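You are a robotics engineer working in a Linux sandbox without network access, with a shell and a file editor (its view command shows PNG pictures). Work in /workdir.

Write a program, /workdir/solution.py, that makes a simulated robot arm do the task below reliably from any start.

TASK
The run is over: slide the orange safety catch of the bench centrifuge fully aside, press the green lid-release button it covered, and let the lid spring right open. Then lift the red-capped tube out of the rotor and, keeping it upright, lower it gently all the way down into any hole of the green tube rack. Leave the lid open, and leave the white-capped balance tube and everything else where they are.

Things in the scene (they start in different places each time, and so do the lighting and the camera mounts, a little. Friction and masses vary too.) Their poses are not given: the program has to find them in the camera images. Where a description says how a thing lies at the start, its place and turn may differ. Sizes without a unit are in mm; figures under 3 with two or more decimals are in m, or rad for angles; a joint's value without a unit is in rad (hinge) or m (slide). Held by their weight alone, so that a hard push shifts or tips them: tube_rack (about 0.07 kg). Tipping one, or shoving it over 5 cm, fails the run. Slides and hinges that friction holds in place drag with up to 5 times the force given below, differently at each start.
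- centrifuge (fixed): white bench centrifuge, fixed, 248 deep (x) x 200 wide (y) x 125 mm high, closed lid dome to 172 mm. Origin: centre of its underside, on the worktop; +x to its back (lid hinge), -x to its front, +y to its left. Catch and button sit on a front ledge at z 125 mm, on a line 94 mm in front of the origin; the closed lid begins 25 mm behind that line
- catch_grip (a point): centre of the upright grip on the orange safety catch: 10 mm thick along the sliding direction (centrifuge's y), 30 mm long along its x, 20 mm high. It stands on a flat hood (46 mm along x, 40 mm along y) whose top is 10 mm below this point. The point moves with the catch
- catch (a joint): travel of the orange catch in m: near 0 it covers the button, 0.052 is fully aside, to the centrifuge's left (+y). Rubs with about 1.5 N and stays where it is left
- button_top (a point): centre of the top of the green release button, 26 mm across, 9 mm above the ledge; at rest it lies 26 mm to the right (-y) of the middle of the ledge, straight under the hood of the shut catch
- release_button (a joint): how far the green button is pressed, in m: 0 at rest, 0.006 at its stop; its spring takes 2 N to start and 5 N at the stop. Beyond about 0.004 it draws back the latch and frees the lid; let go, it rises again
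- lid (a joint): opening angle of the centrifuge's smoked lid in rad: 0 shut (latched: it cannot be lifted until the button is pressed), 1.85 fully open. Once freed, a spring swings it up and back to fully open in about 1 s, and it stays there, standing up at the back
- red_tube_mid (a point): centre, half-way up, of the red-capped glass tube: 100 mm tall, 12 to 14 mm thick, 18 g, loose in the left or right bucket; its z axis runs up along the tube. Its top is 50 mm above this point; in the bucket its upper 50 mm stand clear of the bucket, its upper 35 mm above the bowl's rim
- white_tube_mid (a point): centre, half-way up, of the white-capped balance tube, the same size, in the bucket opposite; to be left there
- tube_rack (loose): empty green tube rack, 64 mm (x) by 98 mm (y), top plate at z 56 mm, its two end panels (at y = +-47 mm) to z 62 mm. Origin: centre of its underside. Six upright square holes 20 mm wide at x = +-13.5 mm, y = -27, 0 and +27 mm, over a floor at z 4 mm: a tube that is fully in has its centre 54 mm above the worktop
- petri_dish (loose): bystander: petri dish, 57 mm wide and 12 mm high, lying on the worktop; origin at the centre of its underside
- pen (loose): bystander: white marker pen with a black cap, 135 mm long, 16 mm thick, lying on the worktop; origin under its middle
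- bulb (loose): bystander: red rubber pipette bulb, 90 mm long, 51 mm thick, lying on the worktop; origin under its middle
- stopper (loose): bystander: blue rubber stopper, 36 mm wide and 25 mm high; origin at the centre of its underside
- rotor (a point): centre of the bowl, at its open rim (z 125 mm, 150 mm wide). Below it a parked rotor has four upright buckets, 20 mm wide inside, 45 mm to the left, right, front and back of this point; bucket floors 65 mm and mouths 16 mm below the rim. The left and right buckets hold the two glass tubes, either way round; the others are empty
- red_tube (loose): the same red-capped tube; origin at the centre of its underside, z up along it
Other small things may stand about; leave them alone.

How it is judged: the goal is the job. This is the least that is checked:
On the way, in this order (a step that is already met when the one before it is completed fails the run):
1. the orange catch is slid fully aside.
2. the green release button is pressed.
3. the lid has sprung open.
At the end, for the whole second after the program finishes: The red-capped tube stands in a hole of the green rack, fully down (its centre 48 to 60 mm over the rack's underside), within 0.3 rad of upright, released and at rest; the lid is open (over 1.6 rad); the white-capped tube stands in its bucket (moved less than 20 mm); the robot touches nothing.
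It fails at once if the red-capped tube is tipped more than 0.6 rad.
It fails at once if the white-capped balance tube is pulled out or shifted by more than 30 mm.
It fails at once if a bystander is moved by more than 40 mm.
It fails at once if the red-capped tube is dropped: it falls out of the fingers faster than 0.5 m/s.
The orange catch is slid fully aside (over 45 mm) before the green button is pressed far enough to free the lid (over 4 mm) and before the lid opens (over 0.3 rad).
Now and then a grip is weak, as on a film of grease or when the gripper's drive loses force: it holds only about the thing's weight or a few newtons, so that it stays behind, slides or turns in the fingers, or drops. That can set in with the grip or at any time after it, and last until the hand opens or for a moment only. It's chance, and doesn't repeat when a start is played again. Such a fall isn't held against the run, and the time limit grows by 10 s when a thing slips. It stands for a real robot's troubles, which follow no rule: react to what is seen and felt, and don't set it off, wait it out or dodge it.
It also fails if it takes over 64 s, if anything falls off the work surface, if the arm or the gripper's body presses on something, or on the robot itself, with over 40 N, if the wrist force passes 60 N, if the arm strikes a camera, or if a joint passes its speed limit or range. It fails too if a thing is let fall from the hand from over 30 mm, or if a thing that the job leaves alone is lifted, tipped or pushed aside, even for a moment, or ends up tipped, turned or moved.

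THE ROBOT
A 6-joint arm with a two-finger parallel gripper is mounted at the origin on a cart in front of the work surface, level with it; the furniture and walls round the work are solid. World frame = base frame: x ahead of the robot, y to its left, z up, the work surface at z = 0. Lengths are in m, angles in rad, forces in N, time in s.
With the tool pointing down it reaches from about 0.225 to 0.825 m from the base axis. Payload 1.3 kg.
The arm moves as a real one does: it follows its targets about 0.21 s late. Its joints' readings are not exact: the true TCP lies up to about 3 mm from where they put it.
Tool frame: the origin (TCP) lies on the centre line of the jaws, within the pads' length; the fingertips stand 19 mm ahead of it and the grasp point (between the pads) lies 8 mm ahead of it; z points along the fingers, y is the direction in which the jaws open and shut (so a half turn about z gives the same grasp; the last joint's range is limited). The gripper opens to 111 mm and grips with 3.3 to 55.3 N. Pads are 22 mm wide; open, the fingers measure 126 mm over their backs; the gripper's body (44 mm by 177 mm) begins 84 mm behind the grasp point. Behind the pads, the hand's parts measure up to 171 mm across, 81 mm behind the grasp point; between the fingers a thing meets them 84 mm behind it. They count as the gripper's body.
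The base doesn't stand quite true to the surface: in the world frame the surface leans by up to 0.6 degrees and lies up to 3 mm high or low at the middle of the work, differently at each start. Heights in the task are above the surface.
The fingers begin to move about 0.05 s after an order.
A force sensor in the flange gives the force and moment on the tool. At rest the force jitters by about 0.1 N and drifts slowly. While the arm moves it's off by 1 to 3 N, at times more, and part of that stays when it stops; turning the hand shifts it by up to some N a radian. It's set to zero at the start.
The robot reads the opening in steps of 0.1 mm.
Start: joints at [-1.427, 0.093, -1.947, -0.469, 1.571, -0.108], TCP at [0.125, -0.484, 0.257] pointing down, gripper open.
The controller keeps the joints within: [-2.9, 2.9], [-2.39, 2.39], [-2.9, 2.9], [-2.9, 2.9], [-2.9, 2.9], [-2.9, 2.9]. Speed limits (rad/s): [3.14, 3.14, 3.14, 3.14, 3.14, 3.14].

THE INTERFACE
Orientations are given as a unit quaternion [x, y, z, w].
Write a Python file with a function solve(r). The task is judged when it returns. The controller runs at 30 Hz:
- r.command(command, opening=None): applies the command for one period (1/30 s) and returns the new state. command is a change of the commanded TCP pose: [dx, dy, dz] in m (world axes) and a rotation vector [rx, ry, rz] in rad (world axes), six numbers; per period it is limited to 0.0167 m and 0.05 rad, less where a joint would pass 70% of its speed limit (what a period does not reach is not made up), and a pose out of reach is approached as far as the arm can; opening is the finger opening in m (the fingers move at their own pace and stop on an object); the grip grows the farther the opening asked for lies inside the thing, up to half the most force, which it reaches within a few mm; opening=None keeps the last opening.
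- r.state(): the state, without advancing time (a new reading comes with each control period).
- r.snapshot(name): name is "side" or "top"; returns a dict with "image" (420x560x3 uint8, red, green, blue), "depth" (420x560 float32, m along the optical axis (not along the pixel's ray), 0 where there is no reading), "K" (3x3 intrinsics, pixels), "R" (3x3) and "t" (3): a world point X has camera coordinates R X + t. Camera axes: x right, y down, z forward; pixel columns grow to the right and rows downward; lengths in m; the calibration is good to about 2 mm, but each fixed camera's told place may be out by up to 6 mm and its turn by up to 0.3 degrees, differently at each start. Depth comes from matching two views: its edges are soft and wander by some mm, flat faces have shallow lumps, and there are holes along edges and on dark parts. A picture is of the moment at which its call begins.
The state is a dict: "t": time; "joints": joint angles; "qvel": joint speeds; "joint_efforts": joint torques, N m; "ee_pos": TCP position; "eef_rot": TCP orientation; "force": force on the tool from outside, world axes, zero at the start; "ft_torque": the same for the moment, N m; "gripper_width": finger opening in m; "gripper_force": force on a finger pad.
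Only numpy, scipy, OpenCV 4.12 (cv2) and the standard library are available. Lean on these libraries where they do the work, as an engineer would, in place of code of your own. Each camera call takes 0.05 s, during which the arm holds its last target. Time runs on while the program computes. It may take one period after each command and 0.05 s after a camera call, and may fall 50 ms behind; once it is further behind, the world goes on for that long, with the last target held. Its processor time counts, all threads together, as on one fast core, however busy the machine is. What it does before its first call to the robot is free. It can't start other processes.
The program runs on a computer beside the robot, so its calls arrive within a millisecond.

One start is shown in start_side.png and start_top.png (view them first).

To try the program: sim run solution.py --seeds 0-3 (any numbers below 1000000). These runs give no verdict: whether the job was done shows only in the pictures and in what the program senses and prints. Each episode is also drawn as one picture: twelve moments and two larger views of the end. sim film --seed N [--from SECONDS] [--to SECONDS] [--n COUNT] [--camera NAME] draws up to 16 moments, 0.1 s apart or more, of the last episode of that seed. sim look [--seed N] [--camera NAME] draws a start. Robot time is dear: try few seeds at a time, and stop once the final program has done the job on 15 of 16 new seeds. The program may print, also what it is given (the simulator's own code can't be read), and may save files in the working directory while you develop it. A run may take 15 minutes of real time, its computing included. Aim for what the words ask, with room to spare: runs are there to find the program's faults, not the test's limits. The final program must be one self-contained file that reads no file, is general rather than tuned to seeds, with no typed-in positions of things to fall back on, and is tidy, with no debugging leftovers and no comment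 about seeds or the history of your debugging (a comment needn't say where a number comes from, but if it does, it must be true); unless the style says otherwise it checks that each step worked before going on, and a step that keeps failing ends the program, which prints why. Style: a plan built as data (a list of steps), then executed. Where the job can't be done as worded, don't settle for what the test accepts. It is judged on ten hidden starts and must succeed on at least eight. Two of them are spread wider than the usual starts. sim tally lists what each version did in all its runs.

View /workdir/start_side.png

View /workdir/start_top.png

```bash
cd /workdir; ls -la; sim --help; sim run --help; sim look --help; sim film --help; nproc; python3 -c "import numpy,scipy,cv2;print(numpy.__version__,scipy.__version__)"; python3 -c "import matplotlib"
```

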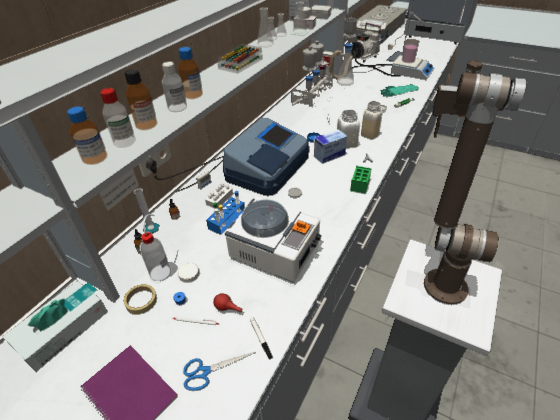

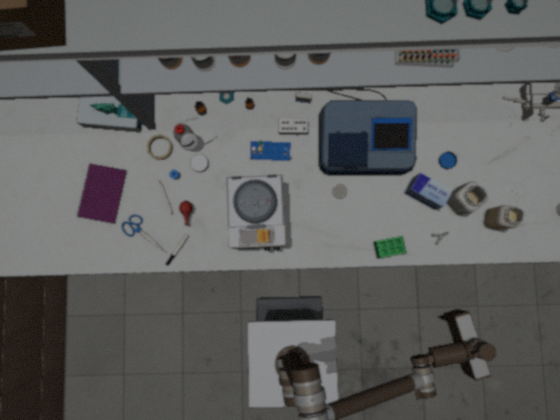

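```text
total 672
drwxr-xr-x  3 agent agent   4096 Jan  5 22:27 .
drwxr-xr-x 23 root  root    4096 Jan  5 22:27 ..
drwxr-xr-x  2 agent agent   4096 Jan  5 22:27 pics
-rw-r--r--  1 agent agent 345736 Jan  1  1970 start_side.png
-rw-r--r--  1 agent agent 326109 Jan  1  1970 start_top.png
usage: sim [-h] {run,look,film,tally} ...

positional arguments:
  {run,look,film,tally}

options:
  -h, --help            show this help message and exit
usage: sim run [-h] [--seeds SEEDS] [--film] program

positional arguments:
  program

options:
  -h, --help     show this help message and exit
  --seeds SEEDS
  --film
usage: sim look [-h] [--seed SEED] [--camera CAMERA]

options:
  -h, --help       show this help message and exit
  --seed SEED
  --camera CAMERA
usage: sim film [-h] [--seed SEED] [--from START] [--to STOP] [--n N]
                [--camera CAMERA]

options:
  -h, --help       show this help message and exit
  --seed SEED
  --from START
  --to STOP
  --n N
  --camera CAMERA
4
2.3.5 1.16.1
Traceback (most recent call last):
  File "<string>", line 1, in <module>
    import matplotlib
ModuleNotFoundError: No module named 'matplotlib'
```

```bash
cd /workdir; mkdir -p data; cat > grab.py <<'E'
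import numpy as np, pickle, time
def solve(r):
    d={'state':r.state()}
    for c in('top','side'):
        d[c]=[r.snapshot(c) for _ in range(8)]
    print(d['state'])
    for c in('top','side'):
        s=d[c][0]; print(c,s['K'],s['R'],-s['R'].T@s['t'])
    n='data/g_%d.pkl'%(abs(d['top'][0]['t'][0])*1e6)
    print(n)
    pickle.dump(d,open(n,'wb'))
E
time sim run grab.py --seeds 0-5; ls data pics
```

```text
seed 0: ran (2.1 s)
  peaks (forces smoothed over 0.04 s; joint_speed as a share of its limit): {'wrist_N': 1.86, 'joint_speed': 0.02}
  printed:
    {'t': 0.0, 'joints': array([-1.425905  ,  0.10394098, -1.95387215, -0.45944663,  1.56772015,
           -0.10760434]), 'qvel': array([ 0.00661649, -0.04068155,  0.04720587, -0.06488304, -0.01026141,
           -0.00085639]), 'joint_efforts': array([-9.18104799e-03, -1.05641727e+01,  8.09393949e+00, -1.83686616e+00,
           -1.73465413e-03,  3.62062645e-03]), 'ee_pos': array([ 0.12372208, -0.48035372,  0.24742915]), 'eef_rot': array([ 0.79044984, -0.61236972, -0.01099426, -0.00845623]), 'force': array([0., 0., 0.]), 'ft_torque': array([-6.57360591e-05, -9.24927352e-04,  5.59498174e-04]), 'gripper_force': 0.0, 'gripper_width': 0.11115399999999999}
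    top [[451.85150285   0.         276.70646316]
     [  0.         451.85150285 208.48002375]
     [  0.           0.           1.        ]] [[ 0.00265061 -0.99998901 -0.00386789]
     [-0.99273465 -0.00216605 -0.12030468]
     [ 0.12029498  0.00415867 -0.99272948]] [0.38255893 0.03446433 1.67802289]
    side [[385.09983314   0.         281.29081231]
     [  0.         385.09983314 206.26595427]
     [  0.           0.           1.        ]] [[-0.8808099  -0.47327627 -0.0135457 ]
     [-0.30384172  0.58695538 -0.75044226]
     [ 0.36311724 -0.65688123 -0.66079719]] [0.06933883 0.88532573 0.9905921 ]
    data/g_39940.pkl
seed 1: ran (2.1 s)
  peaks (forces smoothed over 0.04 s; joint_speed as a share of its limit): {'wrist_N': 0.55, 'joint_speed': 0.01}
  printed:
    {'t': 0.0, 'joints': array([-1.43088209,  0.1043599 , -1.94826317, -0.45900848,  1.56490402,
           -0.10760873]), 'qvel': array([-0.00063274, -0.01365376,  0.02217024, -0.03109595,  0.0331118 ,
            0.00376799]), 'joint_efforts': array([ 9.84236986e-02, -1.06698961e+01,  1.15069953e+01, -1.85552200e+00,
            1.26789068e-02,  8.46533314e-03]), 'ee_pos': array([ 0.12103447, -0.48300314,  0.24969009]), 'eef_rot': array([ 0.78895358, -0.61433982, -0.0102457 , -0.00581942]), 'force': array([0., 0., 0.]), 'ft_torque': array([0.01072043, 0.00714654, 0.00403958]), 'gripper_force': 0.0, 'gripper_width': 0.11115399999999999}
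    top [[451.85150285   0.         276.70646316]
     [  0.         451.85150285 208.48002375]
     [  0.           0.           1.        ]] [[-0.0191996  -0.99980874  0.00372188]
     [-0.99559631  0.01877681 -0.09184456]
     [ 0.0917571  -0.00546887 -0.9957664 ]] [0.39588444 0.03402868 1.67205626]
    side [[385.09983314   0.         281.29081231]
     [  0.         385.09983314 206.26595427]
     [  0.           0.           1.        ]] [[-0.88973726 -0.45646714  0.00231551]
     [-0.30832958  0.59723429 -0.74043506]
     [ 0.33660137 -0.6595066  -0.67212392]] [0.09510007 0.8963699  1.00952385]
    data/g_35399.pkl
seed 2: ran (2.1 s)
  peaks (forces smoothed over 0.04 s; joint_speed as a share of its limit): {'wrist_N': 0.06, 'joint_speed': 0.0}
  printed:
    {'t': 0.0, 'joints': array([-1.42483022,  0.09282834, -1.9540997 , -0.45950226,  1.57086966,
           -0.1076042 ]), 'qvel': array([-0.00111781, -0.00231568,  0.00208568,  0.00063886,  0.00223548,
           -0.00314984]), 'joint_efforts': array([-3.36626911e-02, -1.63203697e+01,  8.00383400e+00, -1.59419145e+00,
           -1.71056595e-04, -6.57622790e-03]), 'ee_pos': array([ 0.12479498, -0.47957147,  0.25281126]), 'eef_rot': array([ 0.79081433, -0.61199964, -0.00596559, -0.00579191]), 'force': array([0., 0., 0.]), 'ft_torque': array([-0.00016457,  0.00155744,  0.00117446]), 'gripper_force': 0.0, 'gripper_width': 0.11115399999999999}
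    top [[451.85150285   0.         276.70646316]
     [  0.         451.85150285 208.48002375]
     [  0.           0.           1.        ]] [[-0.0292561  -0.99948578 -0.01312485]
     [-0.99237937  0.03061542 -0.1193561 ]
     [ 0.11969655  0.00953293 -0.99276476]] [0.36532587 0.01379913 1.69864673]
    side [[385.09983314   0.         281.29081231]
     [  0.         385.09983314 206.26595427]
     [  0.           0.           1.        ]] [[-0.87707466 -0.47968088 -0.02542211]
     [-0.30639325  0.59941676 -0.73947463]
     [ 0.36995028 -0.6407853  -0.67270424]] [0.09006351 0.88380217 1.00586769]
    data/g_46774.pkl
seed 3: ran (2.1 s)
  peaks (forces smoothed over 0.04 s; joint_speed as a share of its limit): {'wrist_N': 0.03, 'joint_speed': 0.0}
  printed:
    {'t': 0.0, 'joints': array([-1.4223139 ,  0.09281671, -1.94763244, -0.4595391 ,  1.57471901,
           -0.10760381]), 'qvel': array([-0.00291855,  0.00162951,  0.00274473,  0.00295812, -0.00239716,
           -0.00186192]), 'joint_efforts': array([-1.08606153e-01, -1.64328273e+01,  1.20448322e+01, -1.62915148e+00,
            1.43404515e-03, -1.31481034e-03]), 'ee_pos': array([ 0.12712723, -0.4814526 ,  0.25577167]), 'eef_rot': array([ 0.79159343, -0.61102408, -0.00228983, -0.00491681]), 'force': array([0., 0., 0.]), 'ft_torque': array([-0.0084396 ,  0.00132187,  0.00643372]), 'gripper_force': 0.0, 'gripper_width': 0.11115399999999999}
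    top [[451.85150285   0.         276.70646316]
     [  0.         451.85150285 208.48002375]
     [  0.           0.           1.        ]] [[-0.01240831 -0.99990559 -0.00590235]
     [-0.99316823  0.01300922 -0.11596389]
     [ 0.11602973  0.00442311 -0.99323589]] [0.36676275 0.02028922 1.69032145]
    side [[385.09983314   0.         281.29081231]
     [  0.         385.09983314 206.26595427]
     [  0.           0.           1.        ]] [[-0.85418044 -0.51982759  0.01245209]
     [-0.35542864  0.56622588 -0.74367919]
     [ 0.37953427 -0.63966204 -0.66842068]] [0.05890117 0.8854424  0.99319154]
    data/g_34815.pkl
seed 4: ran (2.1 s)
  peaks (forces smoothed over 0.04 s; joint_speed as a share of its limit): {'wrist_N': 1.87, 'joint_speed': 0.02}
  printed:
    {'t': 0.0, 'joints': array([-1.4304634 ,  0.10394267, -1.953831  , -0.45946909,  1.5651851 ,
           -0.10760402]), 'qvel': array([-0.00203023, -0.03896763,  0.04947007, -0.06385409, -0.00378145,
            0.00068223]), 'joint_efforts': array([ 7.42827246e-02, -1.06451620e+01,  8.05284716e+00, -1.82690781e+00,
           -5.98610616e-03, -5.00488253e-03]), 'ee_pos': array([ 0.12101975, -0.48100507,  0.24745254]), 'eef_rot': array([ 0.78906081, -0.6141547 , -0.01183408, -0.00754898]), 'force': array([0., 0., 0.]), 'ft_torque': array([ 0.00149712, -0.00280011,  0.01310315]), 'gripper_force': 0.0, 'gripper_width': 0.11115399999999999}
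    top [[451.85150285   0.         276.70646316]
     [  0.         451.85150285 208.48002375]
     [  0.           0.           1.        ]] [[-0.03275574 -0.9994487   0.00541739]
     [-0.99271684  0.03190543 -0.11616938]
     [ 0.11593249 -0.00918315 -0.99321464]] [0.39403666 0.0342639  1.67134439]
    side [[385.09983314   0.         281.29081231]
     [  0.         385.09983314 206.26595427]
     [  0.           0.           1.        ]] [[-0.86408246 -0.50268261  0.02591718]
     [-0.34785888  0.5591491  -0.75255995]
     [ 0.36380724 -0.65928937 -0.65801354]] [0.08170017 0.89886867 1.01107999]
    data/g_38097.pkl
seed 5: ran (2.1 s)
  peaks (forces smoothed over 0.04 s; joint_speed as a share of its limit): {'wrist_N': 1.86, 'joint_speed': 0.02}
  printed:
    {'t': 0.0, 'joints': array([-1.42541038,  0.10393547, -1.95387232, -0.45944942,  1.56793212,
           -0.1076039 ]), 'qvel': array([ 0.00615498, -0.03532105,  0.0493655 , -0.06634574, -0.00905679,
           -0.00065671]), 'joint_efforts': array([-2.10612618e-02, -1.05813508e+01,  8.08979800e+00, -1.82928898e+00,
           -1.16662275e-02,  4.22585755e-03]), 'ee_pos': array([ 0.12400266, -0.48028646,  0.2474321 ]), 'eef_rot': array([ 0.79060039, -0.61217568, -0.01091991, -0.00852702]), 'force': array([0., 0., 0.]), 'ft_torque': array([-0.01261035, -0.0044352 , -0.00107584]), 'gripper_force': 0.0, 'gripper_width': 0.11115399999999999}
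    top [[451.85150285   0.         276.70646316]
     [  0.         451.85150285 208.48002375]
     [  0.           0.           1.        ]] [[-0.01978136 -0.99977532 -0.0076168 ]
     [-0.99174805  0.02058657 -0.1265385 ]
     [ 0.12666687  0.00505085 -0.99193245]] [0.35896974 0.01692205 1.69652251]
    side [[385.09983314   0.         281.29081231]
     [  0.         385.09983314 206.26595427]
     [  0.           0.           1.        ]] [[-0.88612855 -0.46296657 -0.02093204]
     [-0.30315535  0.61322533 -0.72941863]
     [ 0.3505325  -0.64001301 -0.68374726]] [0.0978903  0.87707105 0.99867783]
    data/g_36941.pkl
6 run
data:
g_34815.pkl
g_35399.pkl
g_36941.pkl
g_38097.pkl
g_39940.pkl
g_46774.pkl

pics:

real	0m25.196s
user	0m0.021s
sys	0m0.004s
```

```bash
cd /workdir; cat > v1.py <<'E'
import pickle,glob,numpy as np,cv2
fs=['39940','35399','46774','34815','38097','36941']
D=[pickle.load(open(f'data/g_{f}.pkl','rb')) for f in fs]
rows=[]
for d in D:
    im=np.mean([s['image'] for s in d['top']],0)[110:300,130:460]
    rows.append(cv2.resize(im,None,fx=2.5,fy=2.5,interpolation=cv2.INTER_CUBIC))
cv2.imwrite('a.png',np.vstack([np.hstack(rows[i:i+2]) for i in(0,2,4)])[...,::-1])
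d=D[0]
out=[]
for c,box in(('top',(160,280,210,420)),('side',(160,290,200,410))):
    s=d[c][0]
    row=[]
    dep=np.array([x['depth'] for x in d[c]]);
    print(c,'temporal std',np.median(dep[:,box[0]:box[1],box[2]:box[3]].std(0)), np.array([x['image'] for x in d[c]]).std(0).mean())
    dm=dep.sum(0)/np.maximum((dep>0).sum(0),1)
    row.append(np.mean([x['image'] for x in d[c]],0)[...,::-1])
    for z in(dm,):
        v,u=np.mgrid[:420,:560];K=s['K']
        P=(np.stack([(u-K[0,2])/K[0,0]*z,(v-K[1,2])/K[1,1]*z,z],-1)-s['t'])@s['R']
        h=cv2.applyColorMap(np.clip((P[...,2]+.02)/.2*255,0,255).astype(np.uint8),cv2.COLORMAP_TURBO);h[z==0]=0
        row.append(h)
    out.append(np.hstack([cv2.resize(x[box[0]:box[1],box[2]:box[3]].astype(np.uint8),None,fx=4.5,fy=4.5,interpolation=cv2.INTER_NEAREST) for x in row]))
cv2.imwrite('b.png',np.vstack(out))
E
python3 v1.py
```

View /workdir/a.png

View /workdir/b.png

```text
top temporal std 0.0038510002 1.3532248567990817
side temporal std 0.0036622803 0.6419802402051741
[ WARN:0@0.188] global loadsave.cpp:1063 imwrite_ Unsupported depth image for selected encoder is fallbacked to CV_8U.
```

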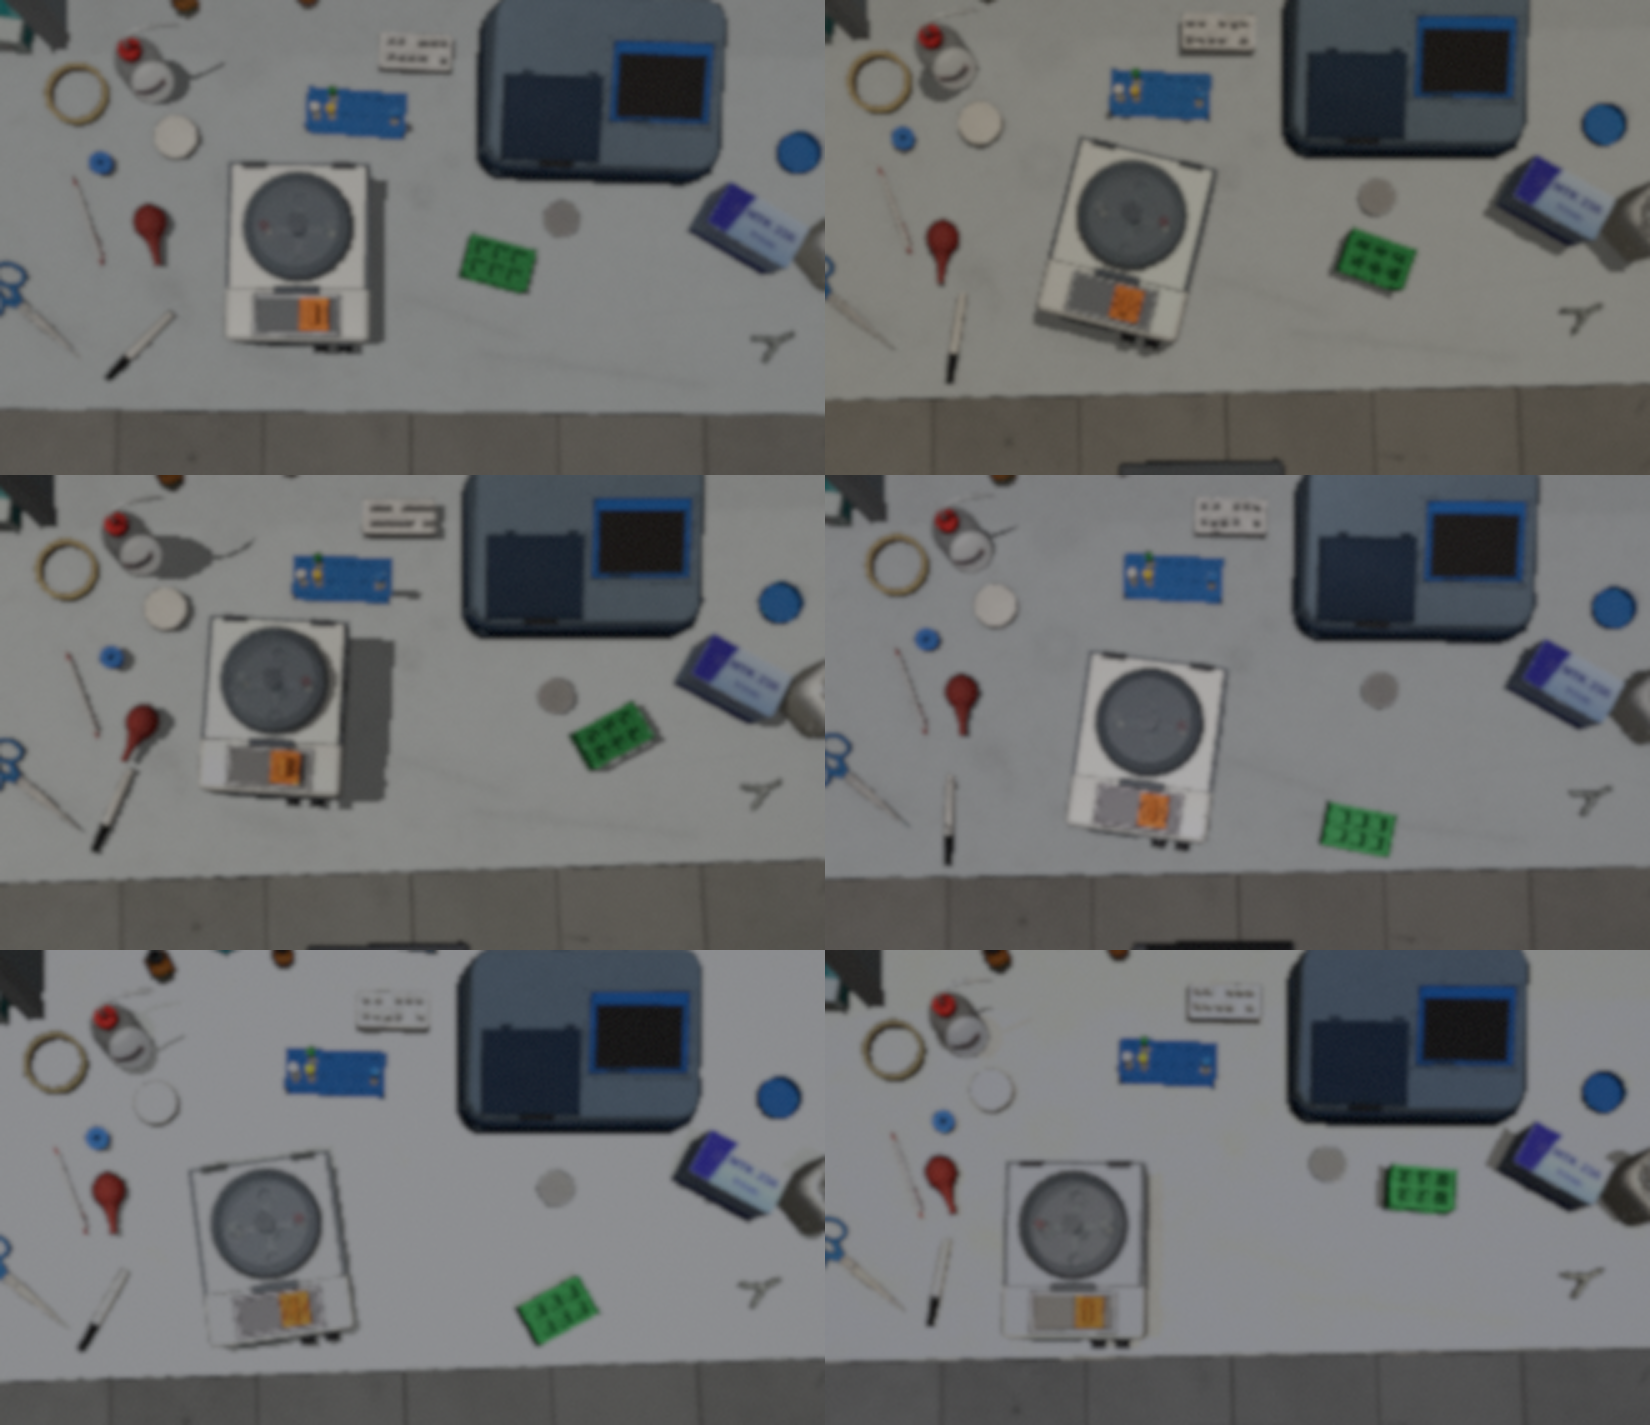

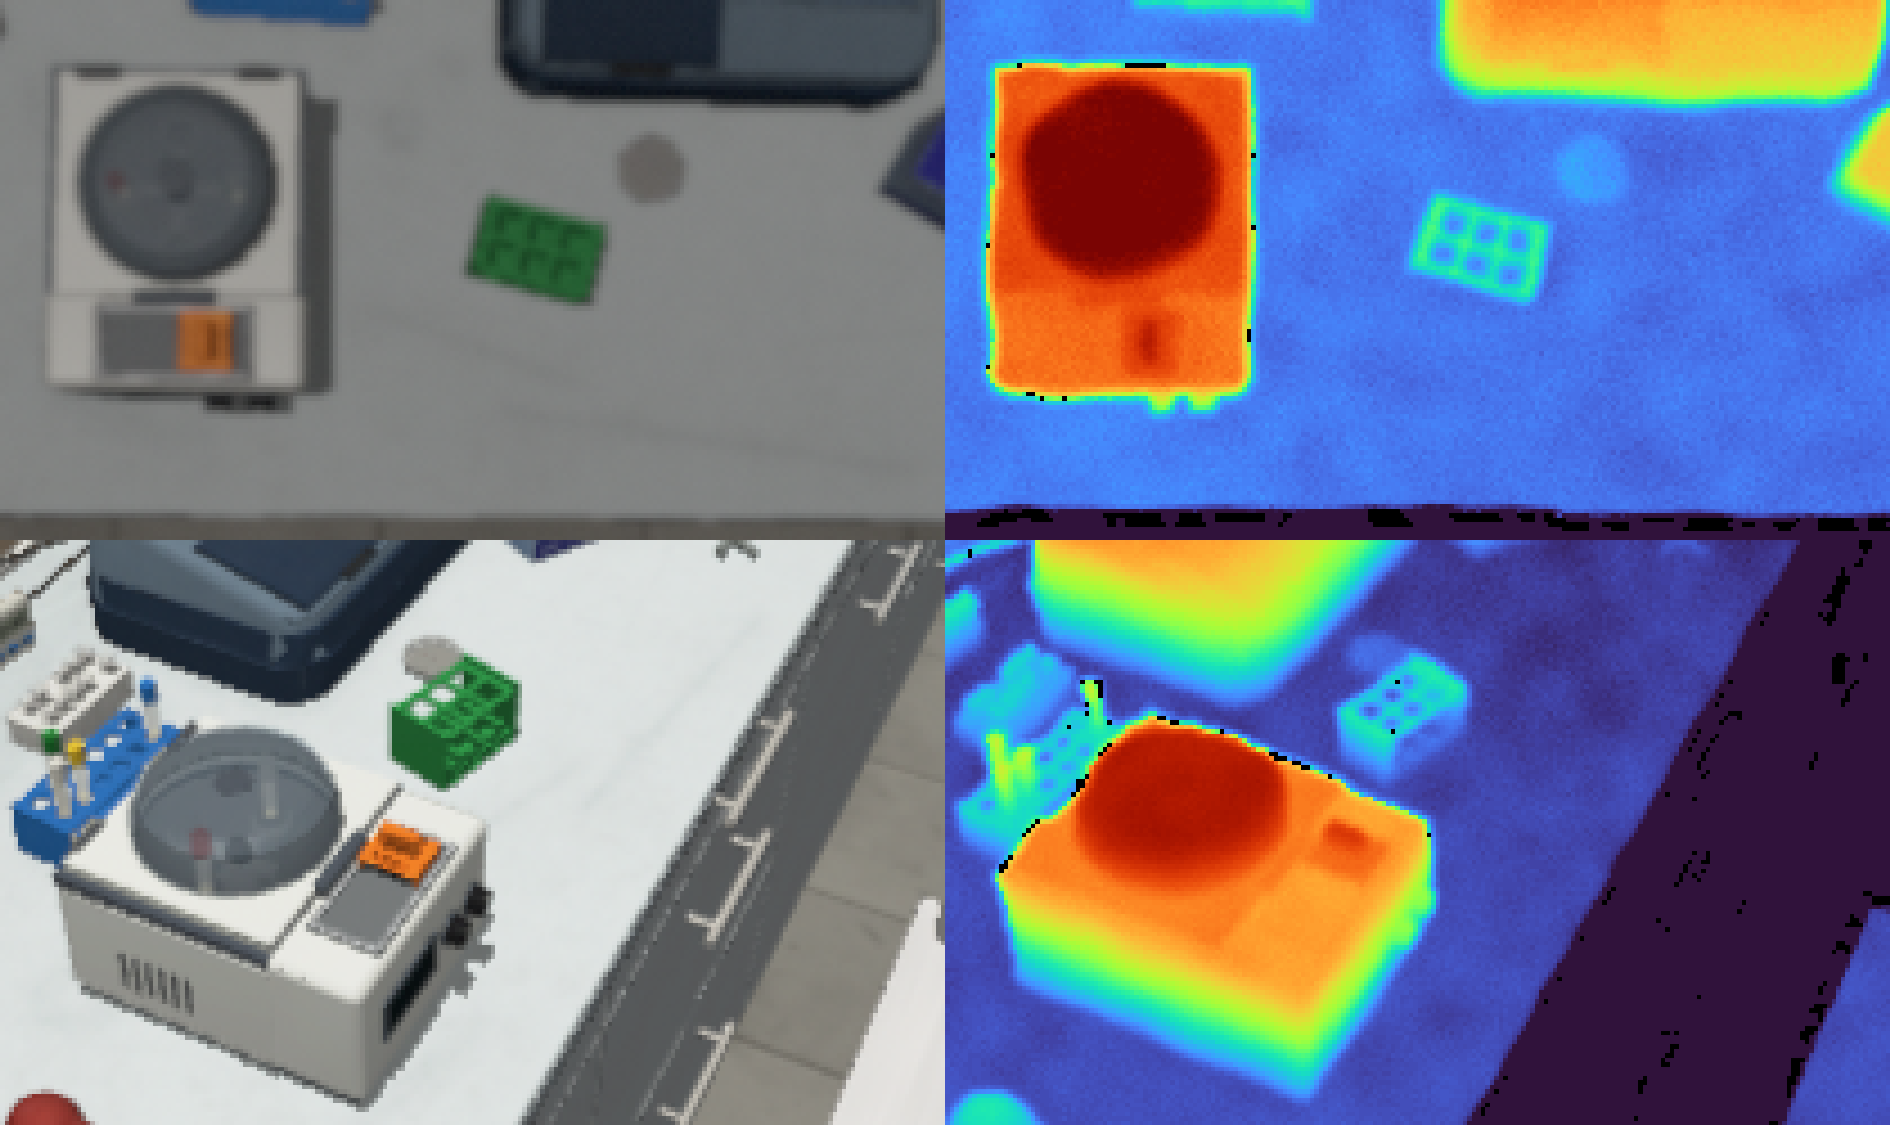

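```bash
cd /workdir; cat > v2.py <<'E'
import pickle,glob,numpy as np,cv2
np.set_printoptions(precision=4,suppress=True,linewidth=160)
fs=['39940','35399','46774','34815','38097','36941']
D=[pickle.load(open(f'data/g_{f}.pkl','rb')) for f in fs]
tiles=[]
for d in D:
  row=[]
  for c in('top','side'):
    s=d[c][0];dep=np.array([x['depth'] for x in d[c]]);z=dep.sum(0)/np.maximum((dep>0).sum(0),1)
    im=np.mean([x['image'] for x in d[c]],0).astype(np.float32)
    v,u=np.mgrid[:420,:560];K=s['K']
    P=(np.stack([(u-K[0,2])/K[0,0]*z,(v-K[1,2])/K[1,1]*z,z],-1)-s['t'])@s['R']
    W=(P[...,0]>.3)&(P[...,0]<.75)&(abs(P[...,1])<.6)&(z>0)
    m=W&(abs(P[...,2])<.03)
    for t in(.01,.006,.005):
        A=np.c_[P[m][:,:2]-[.5,0],np.ones(m.sum())];co=np.linalg.lstsq(A,P[m][:,2],rcond=None)[0]
        h=P[...,2]-(P[...,:2]-[.5,0])@co[:2]-co[2];m=W&(abs(h)<t)
    hsv=cv2.cvtColor(im/255,cv2.COLOR_RGB2HSV)
    o=W&(hsv[...,0]>12)&(hsv[...,0]<45)&(hsv[...,1]>.5)&(h>.11)&(h<.18)
    g=W&(hsv[...,0]>100)&(hsv[...,0]<160)&(hsv[...,1]>.4)&(h>.04)&(h<.08)&(P[...,1]<0)
    print(c,co,h[m].std().round(4),'orange',o.sum(),P[o].mean(0),np.median(h[o]).round(4),np.median(hsv[o],0),'green',g.sum(),P[g].mean(0),np.median(hsv[g],0))
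    for mm in(o,g):
        cy,cx=int(v[mm].mean()),int(u[mm].mean())
        row.append(cv2.resize(im[cy-22:cy+22,cx-25:cx+25]*(1.5 if c=='top' else 1),None,fx=7,fy=7,interpolation=cv2.INTER_NEAREST))
  tiles.append(np.hstack(row))
cv2.imwrite('a.png',np.vstack(tiles)[...,::-1].clip(0,255).astype(np.uint8))
E
python3 v2.py; sim film --seed 0 --n 2; ls pics
```

View /workdir/a.png

```text
top [0.0015 0.006  0.0097] 0.0021 orange 135 [0.4755 0.1135 0.1522] 0.1404 [24.9893  0.7286  0.5922] green 123 [ 0.5621 -0.1466  0.0542] [133.4884   0.5977   0.3623]
side [-0.0039  0.0083 -0.005 ] 0.0016 orange 153 [0.4674 0.1233 0.1388] 0.1405 [24.6037  0.8441  0.8039] green 193 [ 0.5489 -0.1448  0.042 ] [134.2105   0.6787   0.4917]
top [-0.0109  0.0029 -0.0024] 0.0021 orange 154 [0.4619 0.1168 0.1425] 0.1423 [24.3477  0.7627  0.535 ] green 169 [ 0.5239 -0.2407  0.0426] [130.9771   0.614    0.3623]
side [-0.0091 -0.0011 -0.0029] 0.0016 orange 156 [0.4635 0.109  0.1393] 0.1406 [24.1193  0.8441  0.8248] green 170 [ 0.5259 -0.2553  0.0451] [132.235   0.679   0.5  ]
top [ 0.0062  0.0092 -0.0017] 0.0022 orange 151 [0.4942 0.1448 0.1418] 0.1411 [25.396   0.7519  0.5422] green 173 [ 0.5342 -0.3305  0.0418] [132.8859   0.6196   0.3446]
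side [ 0.0071  0.0123 -0.0046] 0.0016 orange 158 [0.4927 0.1554 0.1389] 0.1395 [25.0413  0.8438  0.8875] green 175 [ 0.5405 -0.3271  0.0387] [134.734    0.6807   0.5   ]
top [ 0.009  -0.0004 -0.0023] 0.0021 orange 128 [0.4264 0.0826 0.1399] 0.1415 [24.341   0.6892  0.602 ] green 149 [ 0.3994 -0.2118  0.0433] [134.8611   0.553    0.427 ]
side [ 0.0124 -0.0022  0.0038] 0.0016 orange 155 [0.4234 0.0952 0.1452] 0.1409 [23.461   0.8493  0.8   ] green 230 [ 0.3972 -0.2075  0.0514] [134.0639   0.6906   0.5191]
top [-0.0074 -0.0021 -0.0008] 0.0022 orange 128 [0.424  0.1228 0.1454] 0.1442 [33.1681  0.6867  0.5157] green 196 [ 0.4114 -0.2459  0.0473] [134.1817   0.5937   0.427 ]
side [-0.0058  0.0011 -0.0083] 0.0017 orange 143 [0.43   0.1199 0.1364] 0.1423 [22.6738  0.6864  0.7471] green 154 [ 0.4277 -0.2744  0.04  ] [131.7716   0.5174   0.5525]
top [ 0.0012  0.0086 -0.0042] 0.0021 orange 122 [0.4014 0.1696 0.1405] 0.142 [33.527   0.6867  0.499 ] green 177 [ 0.5782 -0.3096  0.0396] [133.6667   0.5753   0.4333]
side [0.0022 0.011  0.0038] 0.0017 orange 169 [0.3992 0.1773 0.1461] 0.1393 [25.706   0.8439  0.8191] green 201 [ 0.5775 -0.3074  0.0492] [133.5112   0.6952   0.4887]
picture: /workdir/pics/part_0_0.png
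part_0_0.png
```

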